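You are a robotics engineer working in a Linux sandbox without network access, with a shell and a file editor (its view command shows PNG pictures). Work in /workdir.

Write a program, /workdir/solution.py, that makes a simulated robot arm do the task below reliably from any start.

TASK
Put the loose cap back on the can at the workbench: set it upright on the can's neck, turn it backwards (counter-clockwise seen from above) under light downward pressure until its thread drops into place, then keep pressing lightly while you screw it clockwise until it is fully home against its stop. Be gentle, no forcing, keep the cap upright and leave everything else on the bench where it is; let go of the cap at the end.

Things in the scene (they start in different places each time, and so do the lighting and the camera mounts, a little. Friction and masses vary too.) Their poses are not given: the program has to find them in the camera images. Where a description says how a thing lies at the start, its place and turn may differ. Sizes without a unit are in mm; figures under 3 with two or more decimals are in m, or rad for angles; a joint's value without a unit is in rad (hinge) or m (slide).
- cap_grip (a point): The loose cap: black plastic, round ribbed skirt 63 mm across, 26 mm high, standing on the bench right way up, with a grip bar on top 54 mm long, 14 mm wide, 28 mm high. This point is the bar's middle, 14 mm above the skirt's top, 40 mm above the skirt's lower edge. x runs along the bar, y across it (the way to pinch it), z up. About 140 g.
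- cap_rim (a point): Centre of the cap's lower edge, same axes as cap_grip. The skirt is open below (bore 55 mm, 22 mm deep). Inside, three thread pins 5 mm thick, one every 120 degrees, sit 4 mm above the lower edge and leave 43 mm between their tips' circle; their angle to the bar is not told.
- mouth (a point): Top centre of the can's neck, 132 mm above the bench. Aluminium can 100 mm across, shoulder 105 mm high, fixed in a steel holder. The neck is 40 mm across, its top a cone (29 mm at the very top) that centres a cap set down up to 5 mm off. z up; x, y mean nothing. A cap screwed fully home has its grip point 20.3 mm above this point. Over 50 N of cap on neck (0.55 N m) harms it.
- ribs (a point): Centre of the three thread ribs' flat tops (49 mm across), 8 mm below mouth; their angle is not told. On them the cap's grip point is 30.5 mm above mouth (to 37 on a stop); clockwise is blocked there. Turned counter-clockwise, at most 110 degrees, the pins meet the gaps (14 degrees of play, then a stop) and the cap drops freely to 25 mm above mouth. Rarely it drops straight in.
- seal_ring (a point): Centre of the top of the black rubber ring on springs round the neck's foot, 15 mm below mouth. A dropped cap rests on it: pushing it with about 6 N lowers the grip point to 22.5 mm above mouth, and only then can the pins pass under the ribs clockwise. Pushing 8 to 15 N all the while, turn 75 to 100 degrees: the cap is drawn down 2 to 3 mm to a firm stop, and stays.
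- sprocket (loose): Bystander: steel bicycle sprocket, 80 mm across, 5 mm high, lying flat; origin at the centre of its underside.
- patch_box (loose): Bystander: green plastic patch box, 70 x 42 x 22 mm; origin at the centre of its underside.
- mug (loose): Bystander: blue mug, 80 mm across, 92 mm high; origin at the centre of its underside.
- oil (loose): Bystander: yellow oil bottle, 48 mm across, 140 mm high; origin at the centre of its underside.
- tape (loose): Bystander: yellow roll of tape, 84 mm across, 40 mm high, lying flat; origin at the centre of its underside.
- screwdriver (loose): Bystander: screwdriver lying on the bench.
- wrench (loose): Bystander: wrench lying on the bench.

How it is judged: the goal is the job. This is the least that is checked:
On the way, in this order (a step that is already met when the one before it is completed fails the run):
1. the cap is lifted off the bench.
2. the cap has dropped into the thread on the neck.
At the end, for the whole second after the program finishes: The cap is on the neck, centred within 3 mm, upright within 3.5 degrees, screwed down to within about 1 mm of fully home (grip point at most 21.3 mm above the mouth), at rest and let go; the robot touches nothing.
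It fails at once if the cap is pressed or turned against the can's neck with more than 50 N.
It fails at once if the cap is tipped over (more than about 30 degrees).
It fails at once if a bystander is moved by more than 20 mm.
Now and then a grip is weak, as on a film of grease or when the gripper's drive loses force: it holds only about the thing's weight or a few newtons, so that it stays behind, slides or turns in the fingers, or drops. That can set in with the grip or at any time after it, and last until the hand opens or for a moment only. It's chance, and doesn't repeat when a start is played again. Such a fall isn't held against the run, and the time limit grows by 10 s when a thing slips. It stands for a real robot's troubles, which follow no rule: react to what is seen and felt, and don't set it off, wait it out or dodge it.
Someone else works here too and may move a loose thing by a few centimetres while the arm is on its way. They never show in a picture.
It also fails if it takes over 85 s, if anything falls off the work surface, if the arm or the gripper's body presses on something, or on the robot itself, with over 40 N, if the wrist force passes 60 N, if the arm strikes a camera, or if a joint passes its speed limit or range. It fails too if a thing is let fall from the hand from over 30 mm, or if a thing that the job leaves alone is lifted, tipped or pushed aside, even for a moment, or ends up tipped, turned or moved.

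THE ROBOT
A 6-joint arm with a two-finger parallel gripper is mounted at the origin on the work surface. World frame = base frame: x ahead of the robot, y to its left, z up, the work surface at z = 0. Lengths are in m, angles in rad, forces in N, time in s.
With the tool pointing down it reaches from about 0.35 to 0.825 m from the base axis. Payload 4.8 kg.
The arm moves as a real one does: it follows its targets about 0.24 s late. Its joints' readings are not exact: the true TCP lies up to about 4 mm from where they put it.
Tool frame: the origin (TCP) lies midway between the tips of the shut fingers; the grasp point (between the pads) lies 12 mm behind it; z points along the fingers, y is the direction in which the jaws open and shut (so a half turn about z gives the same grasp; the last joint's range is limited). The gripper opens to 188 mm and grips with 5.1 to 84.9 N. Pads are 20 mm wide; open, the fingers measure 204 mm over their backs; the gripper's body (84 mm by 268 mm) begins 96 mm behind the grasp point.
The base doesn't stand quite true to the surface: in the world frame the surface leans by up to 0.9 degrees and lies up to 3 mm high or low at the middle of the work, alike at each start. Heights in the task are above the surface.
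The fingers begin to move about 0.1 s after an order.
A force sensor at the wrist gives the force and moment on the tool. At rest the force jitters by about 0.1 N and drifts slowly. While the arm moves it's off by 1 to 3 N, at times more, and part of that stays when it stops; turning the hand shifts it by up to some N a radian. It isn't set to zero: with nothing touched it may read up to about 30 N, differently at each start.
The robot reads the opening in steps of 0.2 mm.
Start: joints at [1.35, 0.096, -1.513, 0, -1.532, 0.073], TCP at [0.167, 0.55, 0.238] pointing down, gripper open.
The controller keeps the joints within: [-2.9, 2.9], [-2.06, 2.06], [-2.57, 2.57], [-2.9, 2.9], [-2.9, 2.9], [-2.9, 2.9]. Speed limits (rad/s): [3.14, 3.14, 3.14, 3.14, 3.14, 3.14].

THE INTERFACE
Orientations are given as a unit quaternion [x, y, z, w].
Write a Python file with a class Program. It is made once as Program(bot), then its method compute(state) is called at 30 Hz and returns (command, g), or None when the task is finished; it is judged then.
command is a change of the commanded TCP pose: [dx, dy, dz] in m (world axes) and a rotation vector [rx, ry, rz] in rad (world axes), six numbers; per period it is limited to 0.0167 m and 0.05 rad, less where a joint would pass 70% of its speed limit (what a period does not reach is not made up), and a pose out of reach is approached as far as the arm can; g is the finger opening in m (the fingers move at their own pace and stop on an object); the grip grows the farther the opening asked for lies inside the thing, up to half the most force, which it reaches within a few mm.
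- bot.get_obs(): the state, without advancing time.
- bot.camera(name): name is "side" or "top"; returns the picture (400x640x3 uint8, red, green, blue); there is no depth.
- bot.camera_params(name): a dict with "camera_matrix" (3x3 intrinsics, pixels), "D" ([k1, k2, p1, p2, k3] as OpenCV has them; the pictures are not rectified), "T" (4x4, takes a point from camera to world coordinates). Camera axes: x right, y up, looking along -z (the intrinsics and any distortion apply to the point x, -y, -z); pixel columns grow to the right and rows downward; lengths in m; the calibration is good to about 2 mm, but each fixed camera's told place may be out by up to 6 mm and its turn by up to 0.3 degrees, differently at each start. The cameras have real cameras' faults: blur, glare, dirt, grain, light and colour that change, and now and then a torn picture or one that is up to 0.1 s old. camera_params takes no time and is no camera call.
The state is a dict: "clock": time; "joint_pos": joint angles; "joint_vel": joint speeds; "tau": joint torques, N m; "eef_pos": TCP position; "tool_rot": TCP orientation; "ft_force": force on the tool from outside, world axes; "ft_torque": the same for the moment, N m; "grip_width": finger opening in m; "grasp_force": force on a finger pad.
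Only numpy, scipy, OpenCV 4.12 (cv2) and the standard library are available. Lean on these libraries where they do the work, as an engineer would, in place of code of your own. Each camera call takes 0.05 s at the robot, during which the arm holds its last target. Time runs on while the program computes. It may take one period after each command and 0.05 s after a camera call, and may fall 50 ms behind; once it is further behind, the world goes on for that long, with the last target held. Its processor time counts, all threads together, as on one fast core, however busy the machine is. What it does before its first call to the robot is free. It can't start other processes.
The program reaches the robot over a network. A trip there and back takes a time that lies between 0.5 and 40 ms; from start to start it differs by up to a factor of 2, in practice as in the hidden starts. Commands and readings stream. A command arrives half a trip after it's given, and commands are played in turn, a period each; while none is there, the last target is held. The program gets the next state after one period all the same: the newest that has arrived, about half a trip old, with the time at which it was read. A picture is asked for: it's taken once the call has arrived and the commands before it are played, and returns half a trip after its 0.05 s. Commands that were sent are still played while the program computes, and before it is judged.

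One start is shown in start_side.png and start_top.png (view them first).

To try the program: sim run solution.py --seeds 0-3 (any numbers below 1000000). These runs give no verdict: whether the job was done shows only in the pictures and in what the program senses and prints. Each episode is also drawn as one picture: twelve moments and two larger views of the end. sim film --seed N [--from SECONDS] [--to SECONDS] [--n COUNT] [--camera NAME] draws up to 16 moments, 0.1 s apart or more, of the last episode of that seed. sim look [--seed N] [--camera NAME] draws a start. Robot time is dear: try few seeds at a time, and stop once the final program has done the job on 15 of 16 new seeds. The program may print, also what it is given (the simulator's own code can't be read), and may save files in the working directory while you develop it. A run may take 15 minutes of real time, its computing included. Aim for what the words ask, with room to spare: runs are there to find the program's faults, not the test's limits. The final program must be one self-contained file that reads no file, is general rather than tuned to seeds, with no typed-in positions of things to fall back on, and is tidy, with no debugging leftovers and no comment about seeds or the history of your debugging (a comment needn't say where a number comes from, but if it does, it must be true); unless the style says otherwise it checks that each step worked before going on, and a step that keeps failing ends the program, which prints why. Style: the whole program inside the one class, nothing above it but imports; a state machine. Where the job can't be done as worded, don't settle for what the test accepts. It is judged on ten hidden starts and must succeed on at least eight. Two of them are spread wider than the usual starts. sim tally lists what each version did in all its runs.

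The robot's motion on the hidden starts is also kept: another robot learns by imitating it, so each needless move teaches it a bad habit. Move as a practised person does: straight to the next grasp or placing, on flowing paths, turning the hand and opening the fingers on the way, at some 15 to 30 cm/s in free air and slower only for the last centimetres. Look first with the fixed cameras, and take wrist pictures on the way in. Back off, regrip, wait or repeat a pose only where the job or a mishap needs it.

View /workdir/start_side.png

View /workdir/start_top.png

```bash
cd /workdir; ls -la; sim --help; sim run --help; sim look --help; sim film --help; nproc; python3 -c "import cv2,scipy,numpy;print(cv2.__version__,scipy.__version__,numpy.__version__)"
```

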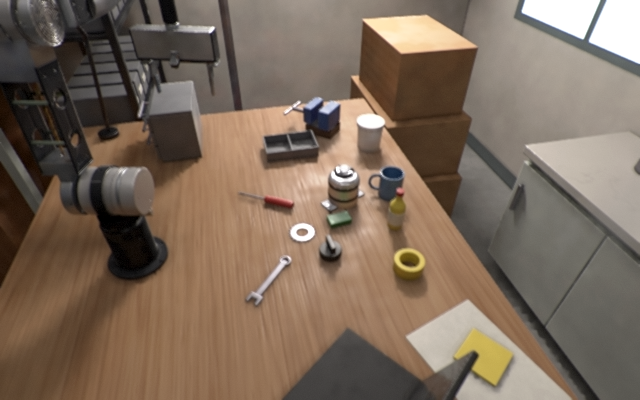

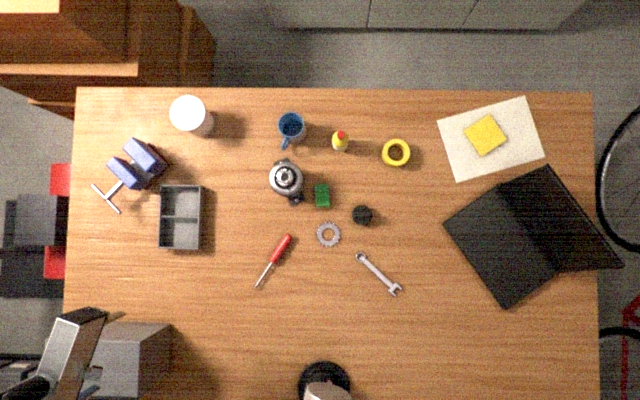

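```text
total 808
drwxr-xr-x  3 agent agent   4096 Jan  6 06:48 .
drwxr-xr-x 23 root  root    4096 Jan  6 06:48 ..
drwxr-xr-x  2 agent agent   4096 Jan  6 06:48 pics
-rw-r--r--  1 agent agent 321485 Jan  1  1970 start_side.png
-rw-r--r--  1 agent agent 491392 Jan  1  1970 start_top.png
usage: sim [-h] {run,look,film,tally} ...

positional arguments:
  {run,look,film,tally}

options:
  -h, --help            show this help message and exit
usage: sim run [-h] [--seeds SEEDS] [--film] program

positional arguments:
  program

options:
  -h, --help     show this help message and exit
  --seeds SEEDS
  --film
usage: sim look [-h] [--seed SEED] [--camera CAMERA]

options:
  -h, --help       show this help message and exit
  --seed SEED
  --camera CAMERA
usage: sim film [-h] [--seed SEED] [--from START] [--to STOP] [--n N]
                [--camera CAMERA]

options:
  -h, --help       show this help message and exit
  --seed SEED
  --from START
  --to STOP
  --n N
  --camera CAMERA
4
4.12.0 1.16.1 2.3.5
```

```bash
cd /workdir; mkdir -p d; cat > probe.py <<'E'
import numpy as np, cv2, pickle, time, glob
class Program:
    def __init__(s,bot):
        s.bot=bot; s.n=0
    def compute(s,st):
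        b=s.bot
        d={'st':st,'p':{c:b.camera_params(c) for c in('side','top')},'im':{c:[] for c in('side','top')}}
        for i in range(5):
            for c in('side','top'): d['im'][c].append(b.camera(c))
        k=len(glob.glob('/workdir/d/s*.pkl'))
        pickle.dump(d,open('/workdir/d/s%d_%d.pkl'%(k,int(abs(st['ft_force'][0])*1000)),'wb'))
        print(st); print(d['p'])
        return None
E
sim run probe.py --seeds 0-1; ls d pics; sim look --seed 2; sim tally
```

```text
seed 0: ran (1.91 s, 0.07 s of it while the program computed)
  peaks (forces smoothed over 0.04 s; joint_speed as a share of its limit): {'wrist_N': 0.05, 'joint_speed': 0.0}
  printed:
    {'clock': 0.0, 'joint_pos': array([ 1.34867343,  0.10124632, -1.51324397,  0.00470807, -1.52885203,
            0.07319283]), 'joint_vel': array([ 0.0016474 , -0.00066065, -0.00106221, -0.0001438 , -0.00234896,
           -0.00011275]), 'tau': array([ 9.44404595e-02, -2.23795870e+01,  2.58036693e+01, -1.24134731e+00,
            6.21940394e-02,  2.81760953e-03]), 'eef_pos': array([0.16574815, 0.55162369, 0.23535522]), 'tool_rot': array([ 0.80350065,  0.59529859, -0.0021976 , -0.00121128]), 'ft_force': array([  8.33280686,  16.18368972, -27.11839847]), 'ft_torque': array([ 0.41467557, -0.50976315, -0.17595913]), 'grasp_force': 0.0, 'grip_width': 0.18821200000000002}
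    {'side': {'camera_matrix': array([[392.13,   0.  , 325.23],
           [  0.  , 391.63, 207.35],
           [  0.  ,   0.  ,   1.  ]]), 'D': array([-0.04974,  0.06047,  0.00043,  0.00074, -0.02034]), 'T': array([[ 0.95851498,  0.17458208, -0.22532228,  0.31424263],
           [-0.28478243,  0.62027207, -0.73086355, -0.8505272 ],
           [ 0.01216544,  0.76471148,  0.64425798,  0.83659808],
           [ 0.        ,  0.        ,  0.        ,  1.        ]])}, 'top': {'camera_matrix': array([[390.29,   0.  , 325.39],
           [  0.  , 389.74, 200.27],
           [  0.  ,   0.  ,   1.  ]]), 'D': array([-0.05142,  0.05872, -0.00047,  0.00085, -0.01933]), 'T': array([[-0.00737639,  0.99774578, -0.06670047,  0.49347825],
           [-0.999885  , -0.00647545,  0.01371335, -0.00348032],
           [ 0.01325052,  0.06679396,  0.9976788 ,  1.24172702],
           [ 0.        ,  0.        ,  0.        ,  1.        ]])}}
seed 1: ran (1.87 s)
  peaks (forces smoothed over 0.04 s; joint_speed as a share of its limit): {'wrist_N': 0.05, 'joint_speed': 0.0}
  printed:
    {'clock': 0.0, 'joint_pos': array([ 1.34868689,  0.10125866, -1.51326275,  0.00469467, -1.52884823,
            0.07322844]), 'joint_vel': array([ 5.34607433e-05,  4.62970896e-04, -7.22251333e-04,  7.19573857e-04,
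            2.08647715e-03,  1.89843642e-03]), 'tau': array([ 9.58971072e-02, -2.23883953e+01,  2.58069939e+01, -1.24034976e+00,
            6.96167921e-02,  6.38599810e-03]), 'eef_pos': array([0.16574422, 0.55161893, 0.23533876]), 'tool_rot': array([ 0.8035071 ,  0.59528989, -0.00220361, -0.00119724]), 'ft_force': array([  2.45644322, -15.30857706,  -6.98961328]), 'ft_torque': array([-0.16929631,  0.05677273, -0.17205825]), 'grasp_force': 0.0, 'grip_width': 0.18821200000000002}
    {'side': {'camera_matrix': array([[392.13,   0.  , 325.23],
           [  0.  , 391.63, 207.35],
           [  0.  ,   0.  ,   1.  ]]), 'D': array([-0.04974,  0.06047,  0.00043,  0.00074, -0.02034]), 'T': array([[ 0.95173624,  0.21154794, -0.22236368,  0.31377066],
           [-0.30653043,  0.61881523, -0.72326123, -0.83603884],
           [-0.01540239,  0.75651515,  0.65379476,  0.85085497],
           [ 0.        ,  0.        ,  0.        ,  1.        ]])}, 'top': {'camera_matrix': array([[390.29,   0.  , 325.39],
           [  0.  , 389.74, 200.27],
           [  0.  ,   0.  ,   1.  ]]), 'D': array([-0.05142,  0.05872, -0.00047,  0.00085, -0.01933]), 'T': array([[-0.02015926,  0.99685369, -0.07665718,  0.47591566],
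           [-0.99975763, -0.01942062,  0.01036898,  0.00732552],
           [ 0.00884762,  0.07684763,  0.99700359,  1.26262026],
           [ 0.        ,  0.        ,  0.        ,  1.        ]])}}
2 run
d:
s0_8332.pkl
s1_2456.pkl

pics:
picture: /workdir/pics/look_1.png
version 1, probe.py: 2 runs, on seeds 0-1; peak wrist force 0 N, highest fall 0 mm, largest shift of a thing to be left alone 0 mm
The program as it stands hasn't run.
```

```bash
cd /workdir; cat > v.py <<'E'
import pickle,cv2,numpy as np,glob
rows=[]
for f in sorted(glob.glob('d/s*.pkl')):
    d=pickle.load(open(f,'rb'))
    r=[]
    for c,(x,y) in (('side',(280,140)),('top',(250,110))):
        ims=d['im'][c]
        for im in (ims[0],np.mean(ims,0).astype('u1')):
            r.append(cv2.resize(im[y:y+150,x:x+150],None,fx=3,fy=3,interpolation=cv2.INTER_CUBIC))
    rows.append(np.hstack(r))
cv2.imwrite('v.png',np.vstack(rows)[...,::-1])
E
python3 v.py; for s in 3 4 5 6 7 8; do sim look --seed $s; done; ls pics
```

View /workdir/v.png

View /workdir/pics/look_1.png

```text
picture: /workdir/pics/look_2.png
picture: /workdir/pics/look_3.png
picture: /workdir/pics/look_4.png
picture: /workdir/pics/look_5.png
picture: /workdir/pics/look_6.png
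picture: /workdir/pics/look_7.png
look_1.png
look_2.png
look_3.png
look_4.png
look_5.png
look_6.png
look_7.png
```

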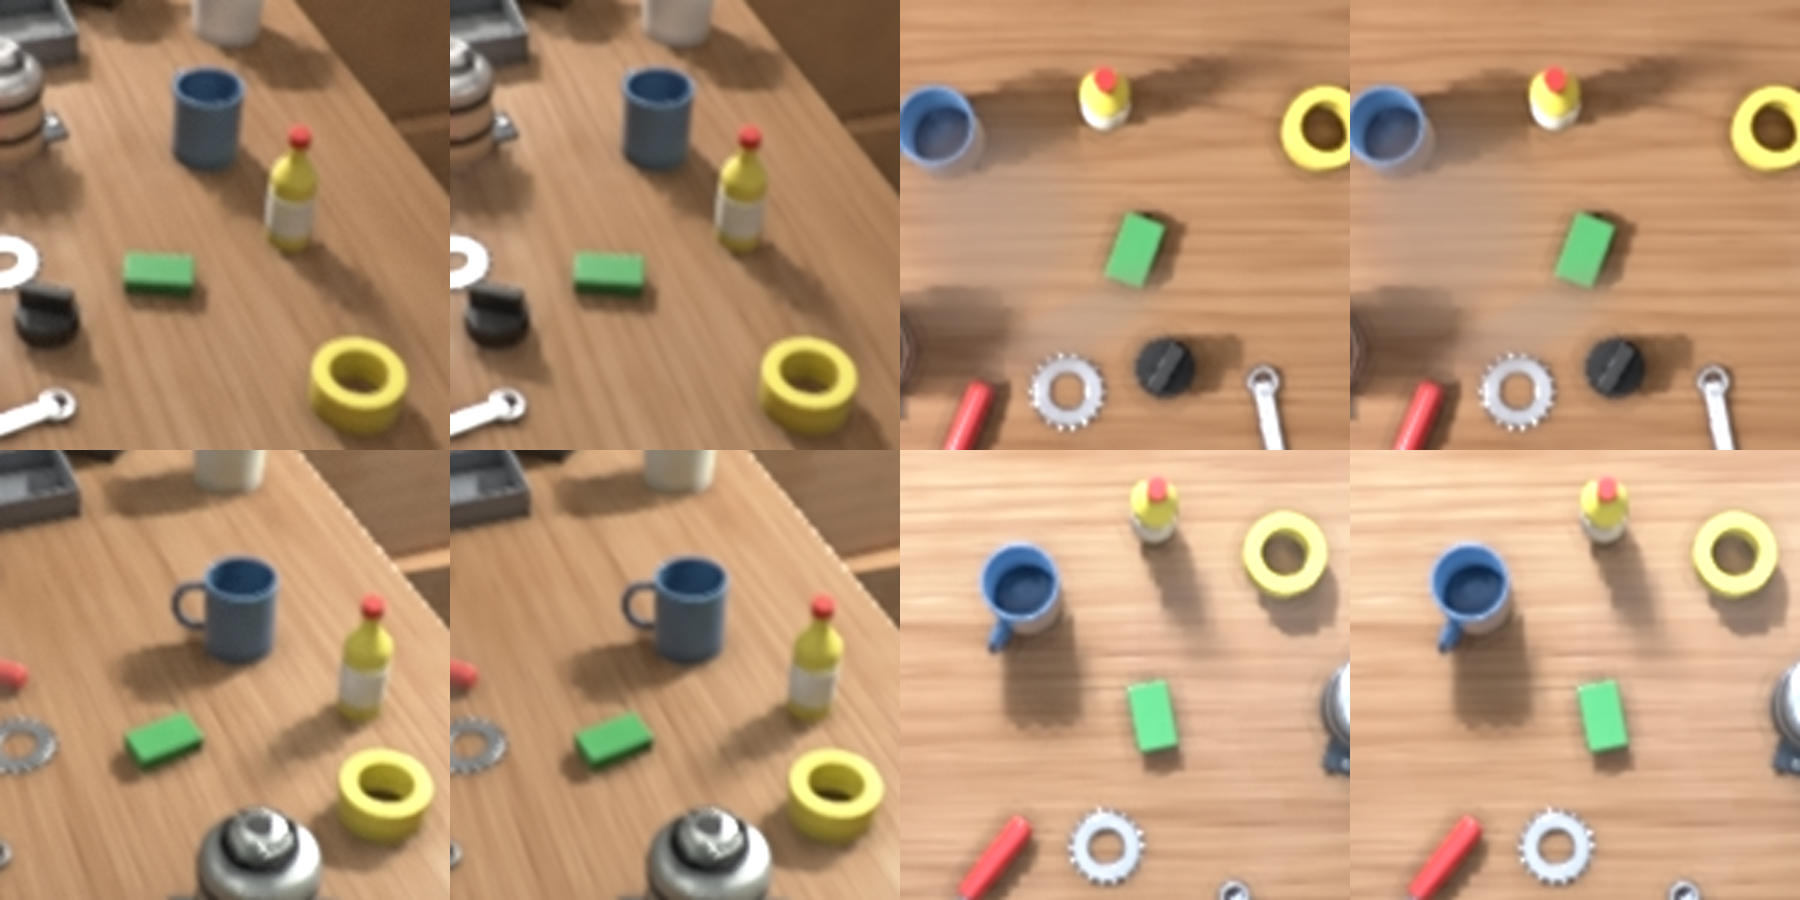

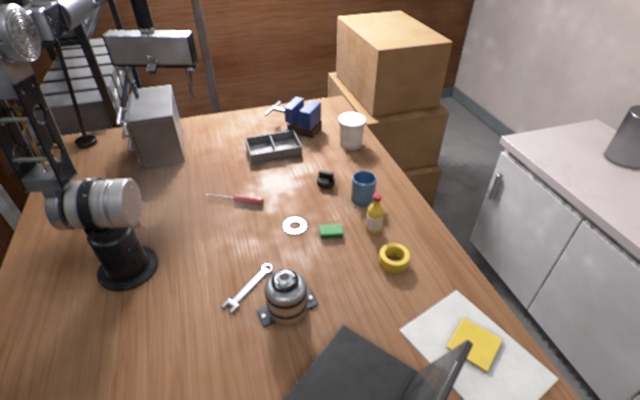

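```bash
cd /workdir; sed -i 's/range(5)/range(3)/; s/print(st); print(d\[.p.\])/pass/' probe.py; sim run probe.py --seeds 2-19 | grep -c ran; ls d; cat > v.py <<'E'
import pickle,cv2,numpy as np,glob,os
fs=sorted(glob.glob('d/s*.pkl'),key=os.path.getmtime)
for c,(x,y,w,h) in (('side',(150,90,360,270)),('top',(140,70,360,270))):
    r=[pickle.load(open(f,'rb'))['im'][c][0][y:y+h,x:x+w] for f in fs]
    cv2.imwrite('v_%s.png'%c,np.vstack([np.hstack(r[i:i+5]) for i in range(0,20,5)])[...,::-1])
E
python3 v.py
```

View /workdir/v_side.png

View /workdir/v_top.png

```text
18
s0_8332.pkl
s10_12606.pkl
s11_5355.pkl
s12_6446.pkl
s13_3931.pkl
s14_3777.pkl
s15_10406.pkl
s16_9192.pkl
s17_21198.pkl
s18_8997.pkl
s19_6770.pkl
s1_2456.pkl
s2_18847.pkl
s3_3773.pkl
s4_7602.pkl
s5_621.pkl
s6_4504.pkl
s7_8517.pkl
s8_292.pkl
s9_8432.pkl
```

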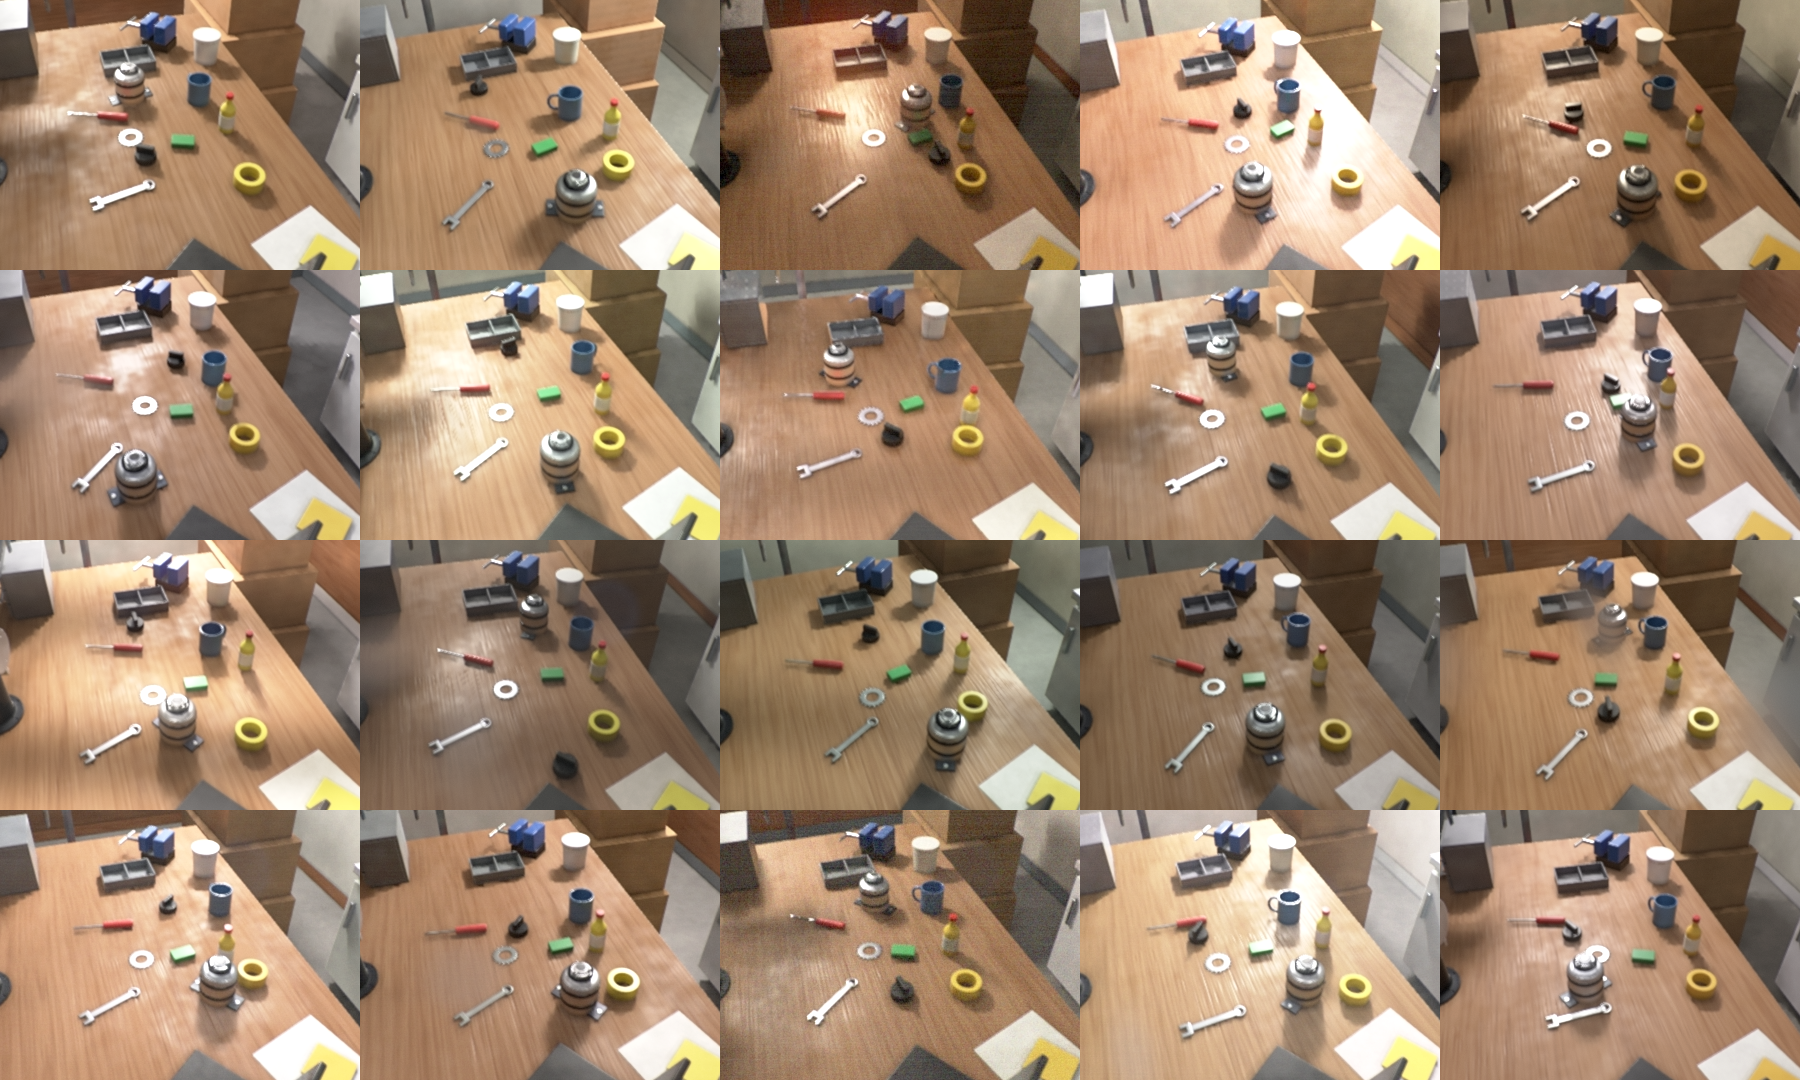

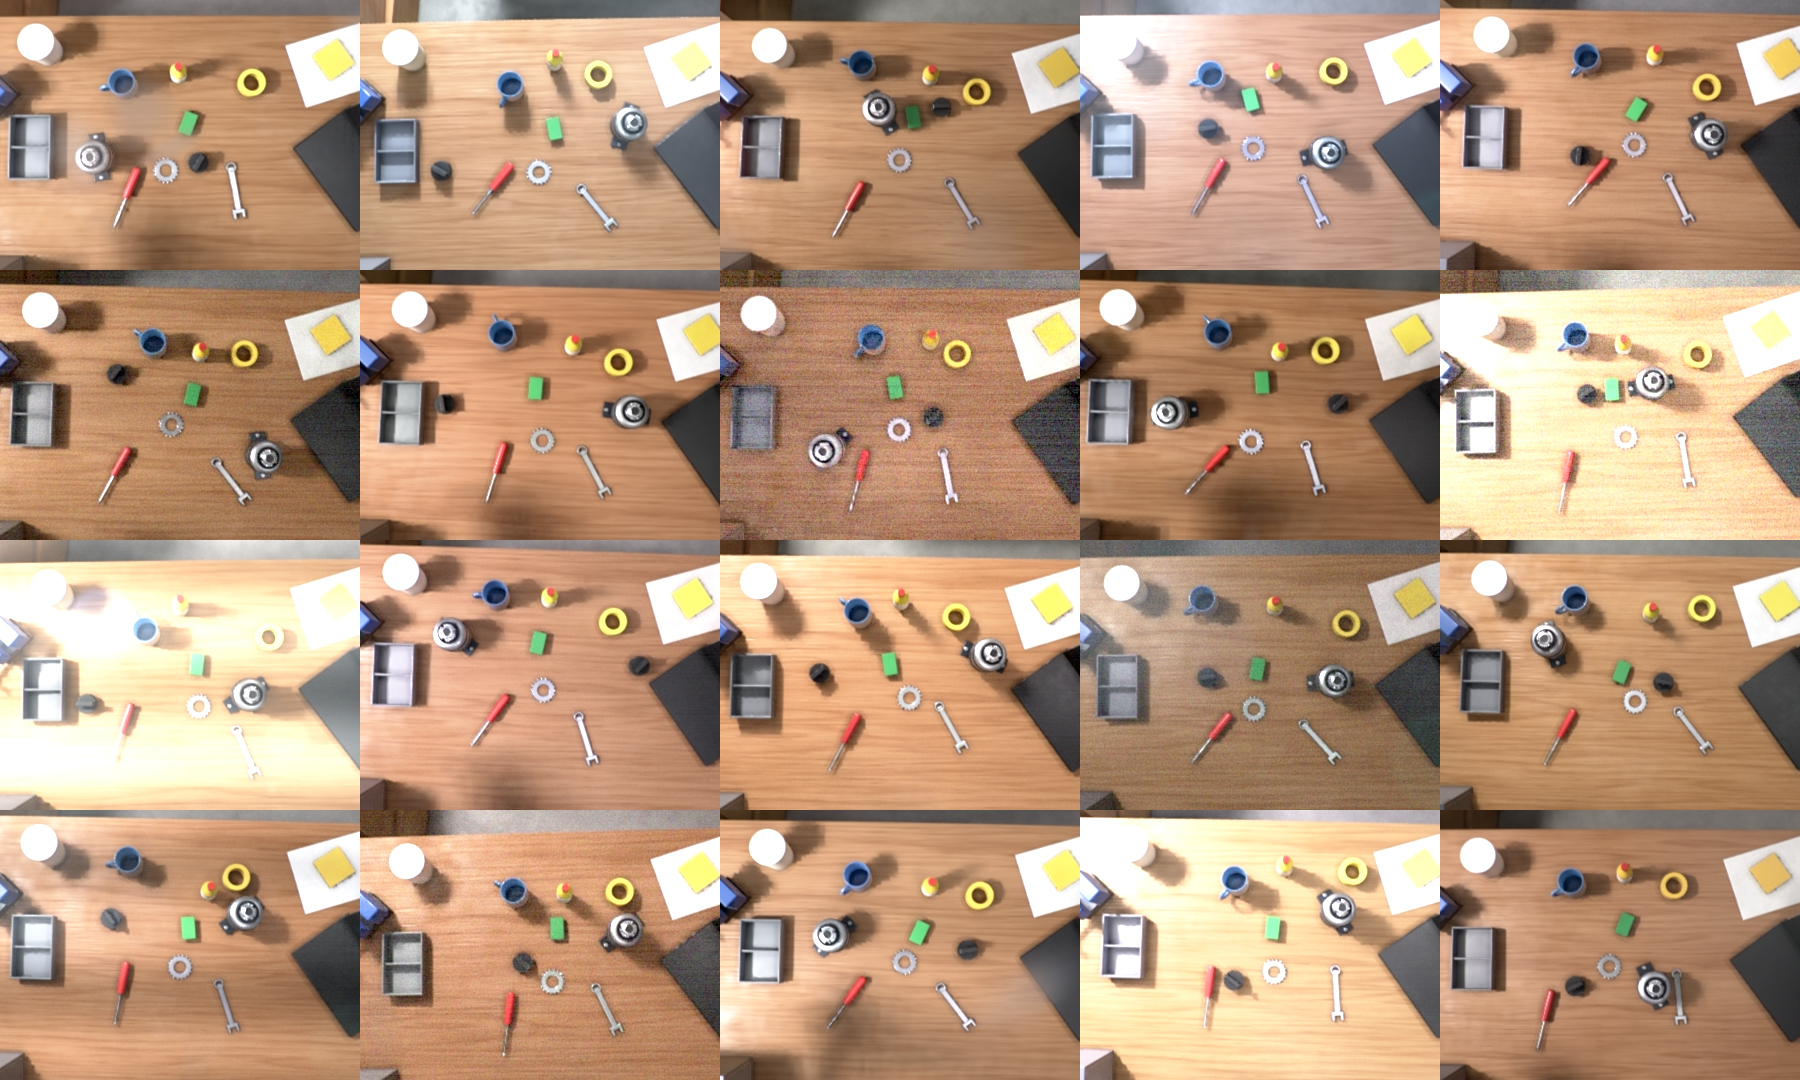

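```bash
cd /workdir; cat > lib.py <<'E'
import pickle,cv2,numpy as np,glob,os
def load():
    fs=sorted(glob.glob('d/s*.pkl'),key=lambda f:int(f[3:].split('_')[0]))
    return [pickle.load(open(f,'rb')) for f in fs]
def proj(p,P):
    P=np.asarray(P,float); T=p['T']; c=(P-T[:3,3])@T[:3,:3]
    x=c[...,0]/-c[...,2]; y=-c[...,1]/-c[...,2]
    k1,k2,p1,p2,k3=p['D']; r=x*x+y*y; f=1+r*(k1+r*(k2+r*k3))
    xd=x*f+2*p1*x*y+p2*(r+2*x*x); yd=y*f+p1*(r+2*y*y)+2*p2*x*y
    K=p['camera_matrix']
    return np.stack([K[0,0]*xd+K[0,2],K[1,1]*yd+K[1,2]],-1)
def samp(im,uv,i=cv2.INTER_LINEAR):
    return cv2.remap(im,uv.astype('f4'),None,i,borderMode=cv2.BORDER_REPLICATE)
def plane(p,im,z,xs,ys):
    X,Y=np.meshgrid(xs,ys,indexing='ij')
    return samp(im,proj(p,np.stack([X,Y,X*0+z],-1)))
def ring(a,b,s,n):
    g=np.arange(-n,n+1)*s; r=np.hypot(*np.meshgrid(g,g)); k=((r>=a)&(r<b)).astype('f4'); return k/k.sum()
E
cat > c.py <<'E'
from lib import *
D=load(); s=.003
xs=np.arange(.25,.9,s); ys=np.arange(-.5,.5,s)
out=[];A=[];B=[]
for d in D:
    im={c:np.median(d['im'][c],0).astype('f4') for c in d['im']}
    p=d['p']['top']
    I=plane(p,im['top'],.026,xs,ys); g=np.log(I[...,0]+10)
    f=lambda g,a,b:cv2.filter2D(g,-1,ring(a,b,s,25))
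    m=f(g,.036,.046); sd=np.sqrt(np.maximum(f(g*g,0,.027)-f(g,0,.027)**2,0))
    sc=m-f(g,0,.028)-sd
    J=np.log(plane(d['p']['side'],im['side'],.02,xs,ys)[...,0]+10)
    sc2=np.minimum(sc,f(J,.045,.06)-f(J,0,.025)+.2)
    i,j=np.unravel_index(sc2.argmax(),sc.shape); cap=(xs[i],ys[j])
    I=plane(p,im['top'],.117,xs,ys); g=np.log(I.mean(2)+10)
    sc=np.minimum(f(g,0.008,.02),f(g,.034,.044))-f(g,.024,.031)
    i,j=np.unravel_index(sc.argmax(),sc.shape); can=(xs[i],ys[j])
    print(np.round(cap,3),np.round(can,3),sc2.max(),sc.max())
    out.append((cap,can))
    def crop(c,P,h,z):
        u=proj(d['p'][c],P); g=(np.arange(180)-89.5)/180*2*h
        return samp(im[c],np.stack(np.meshgrid(g+u[0],g+u[1]),-1),cv2.INTER_CUBIC)
    cc=np.hstack([crop(c,[*cap,.026],18,0) for c in('top','side')]); 
    A.append(255*(np.clip(cc,0,255)/255)**.6)
    B.append(np.hstack([crop('top',[*can,.117],27,0),crop('side',[*can,.08],33,0)]))
pickle.dump(out,open('coarse.pkl','wb'))
for n,r in(('a',A),('b',B)):
    cv2.imwrite(n+'.png',np.clip(np.vstack([np.hstack(r[i:i+4]) for i in range(0,20,4)]),0,255).astype('u1')[...,::-1])
E
python3 c.py
```

View /workdir/a.png

View /workdir/b.png

```text
[0.733 0.187] [0.496 0.256] 0.56133574 0.25157118
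[0.724 0.1  ] [ 0.583 -0.263] 0.6443679 0.4655037
[0.787 0.151] [0.637 0.082] 0.7721936 0.7468095
[0.745 0.157] [ 0.49 -0.2 ] 0.6206617 0.5649166
[0.781 0.142] [ 0.544 -0.251] 0.732959 0.64419746
[0.754 0.088] [ 0.406 -0.263] 0.7053139 0.7713947
[0.772 0.16 ] [ 0.541 -0.251] 0.6197239 0.8148875
[ 0.526 -0.11 ] [0.421 0.217] 0.5149304 0.74013567
[0.775 0.127] [0.523 0.262] 0.67858475 0.6571121
[0.79  0.145] [ 0.631 -0.095] 0.531549 0.58805466
[0.703 0.133] [ 0.493 -0.191] 0.40155032 0.41920948
[ 0.568 -0.326] [0.649 0.271] 0.66551495 0.56142235
[0.559 0.253] [ 0.619 -0.269] 0.78250086 0.74773026
[0.808 0.196] [ 0.535 -0.215] 0.45850816 0.6643381
[0.787 0.175] [0.643 0.247] 0.72059584 0.6190181
[0.805 0.175] [ 0.634 -0.194] 0.710302 0.5829315
[0.745 0.103] [ 0.604 -0.245] 0.77144927 0.6416583
[0.76  0.172] [0.565 0.238] 0.626764 0.68577766
[0.745 0.112] [ 0.649 -0.215] 0.7420697 0.5767789
[0.76 0.16] [ 0.436 -0.104] 0.65345734 0.8225918
```

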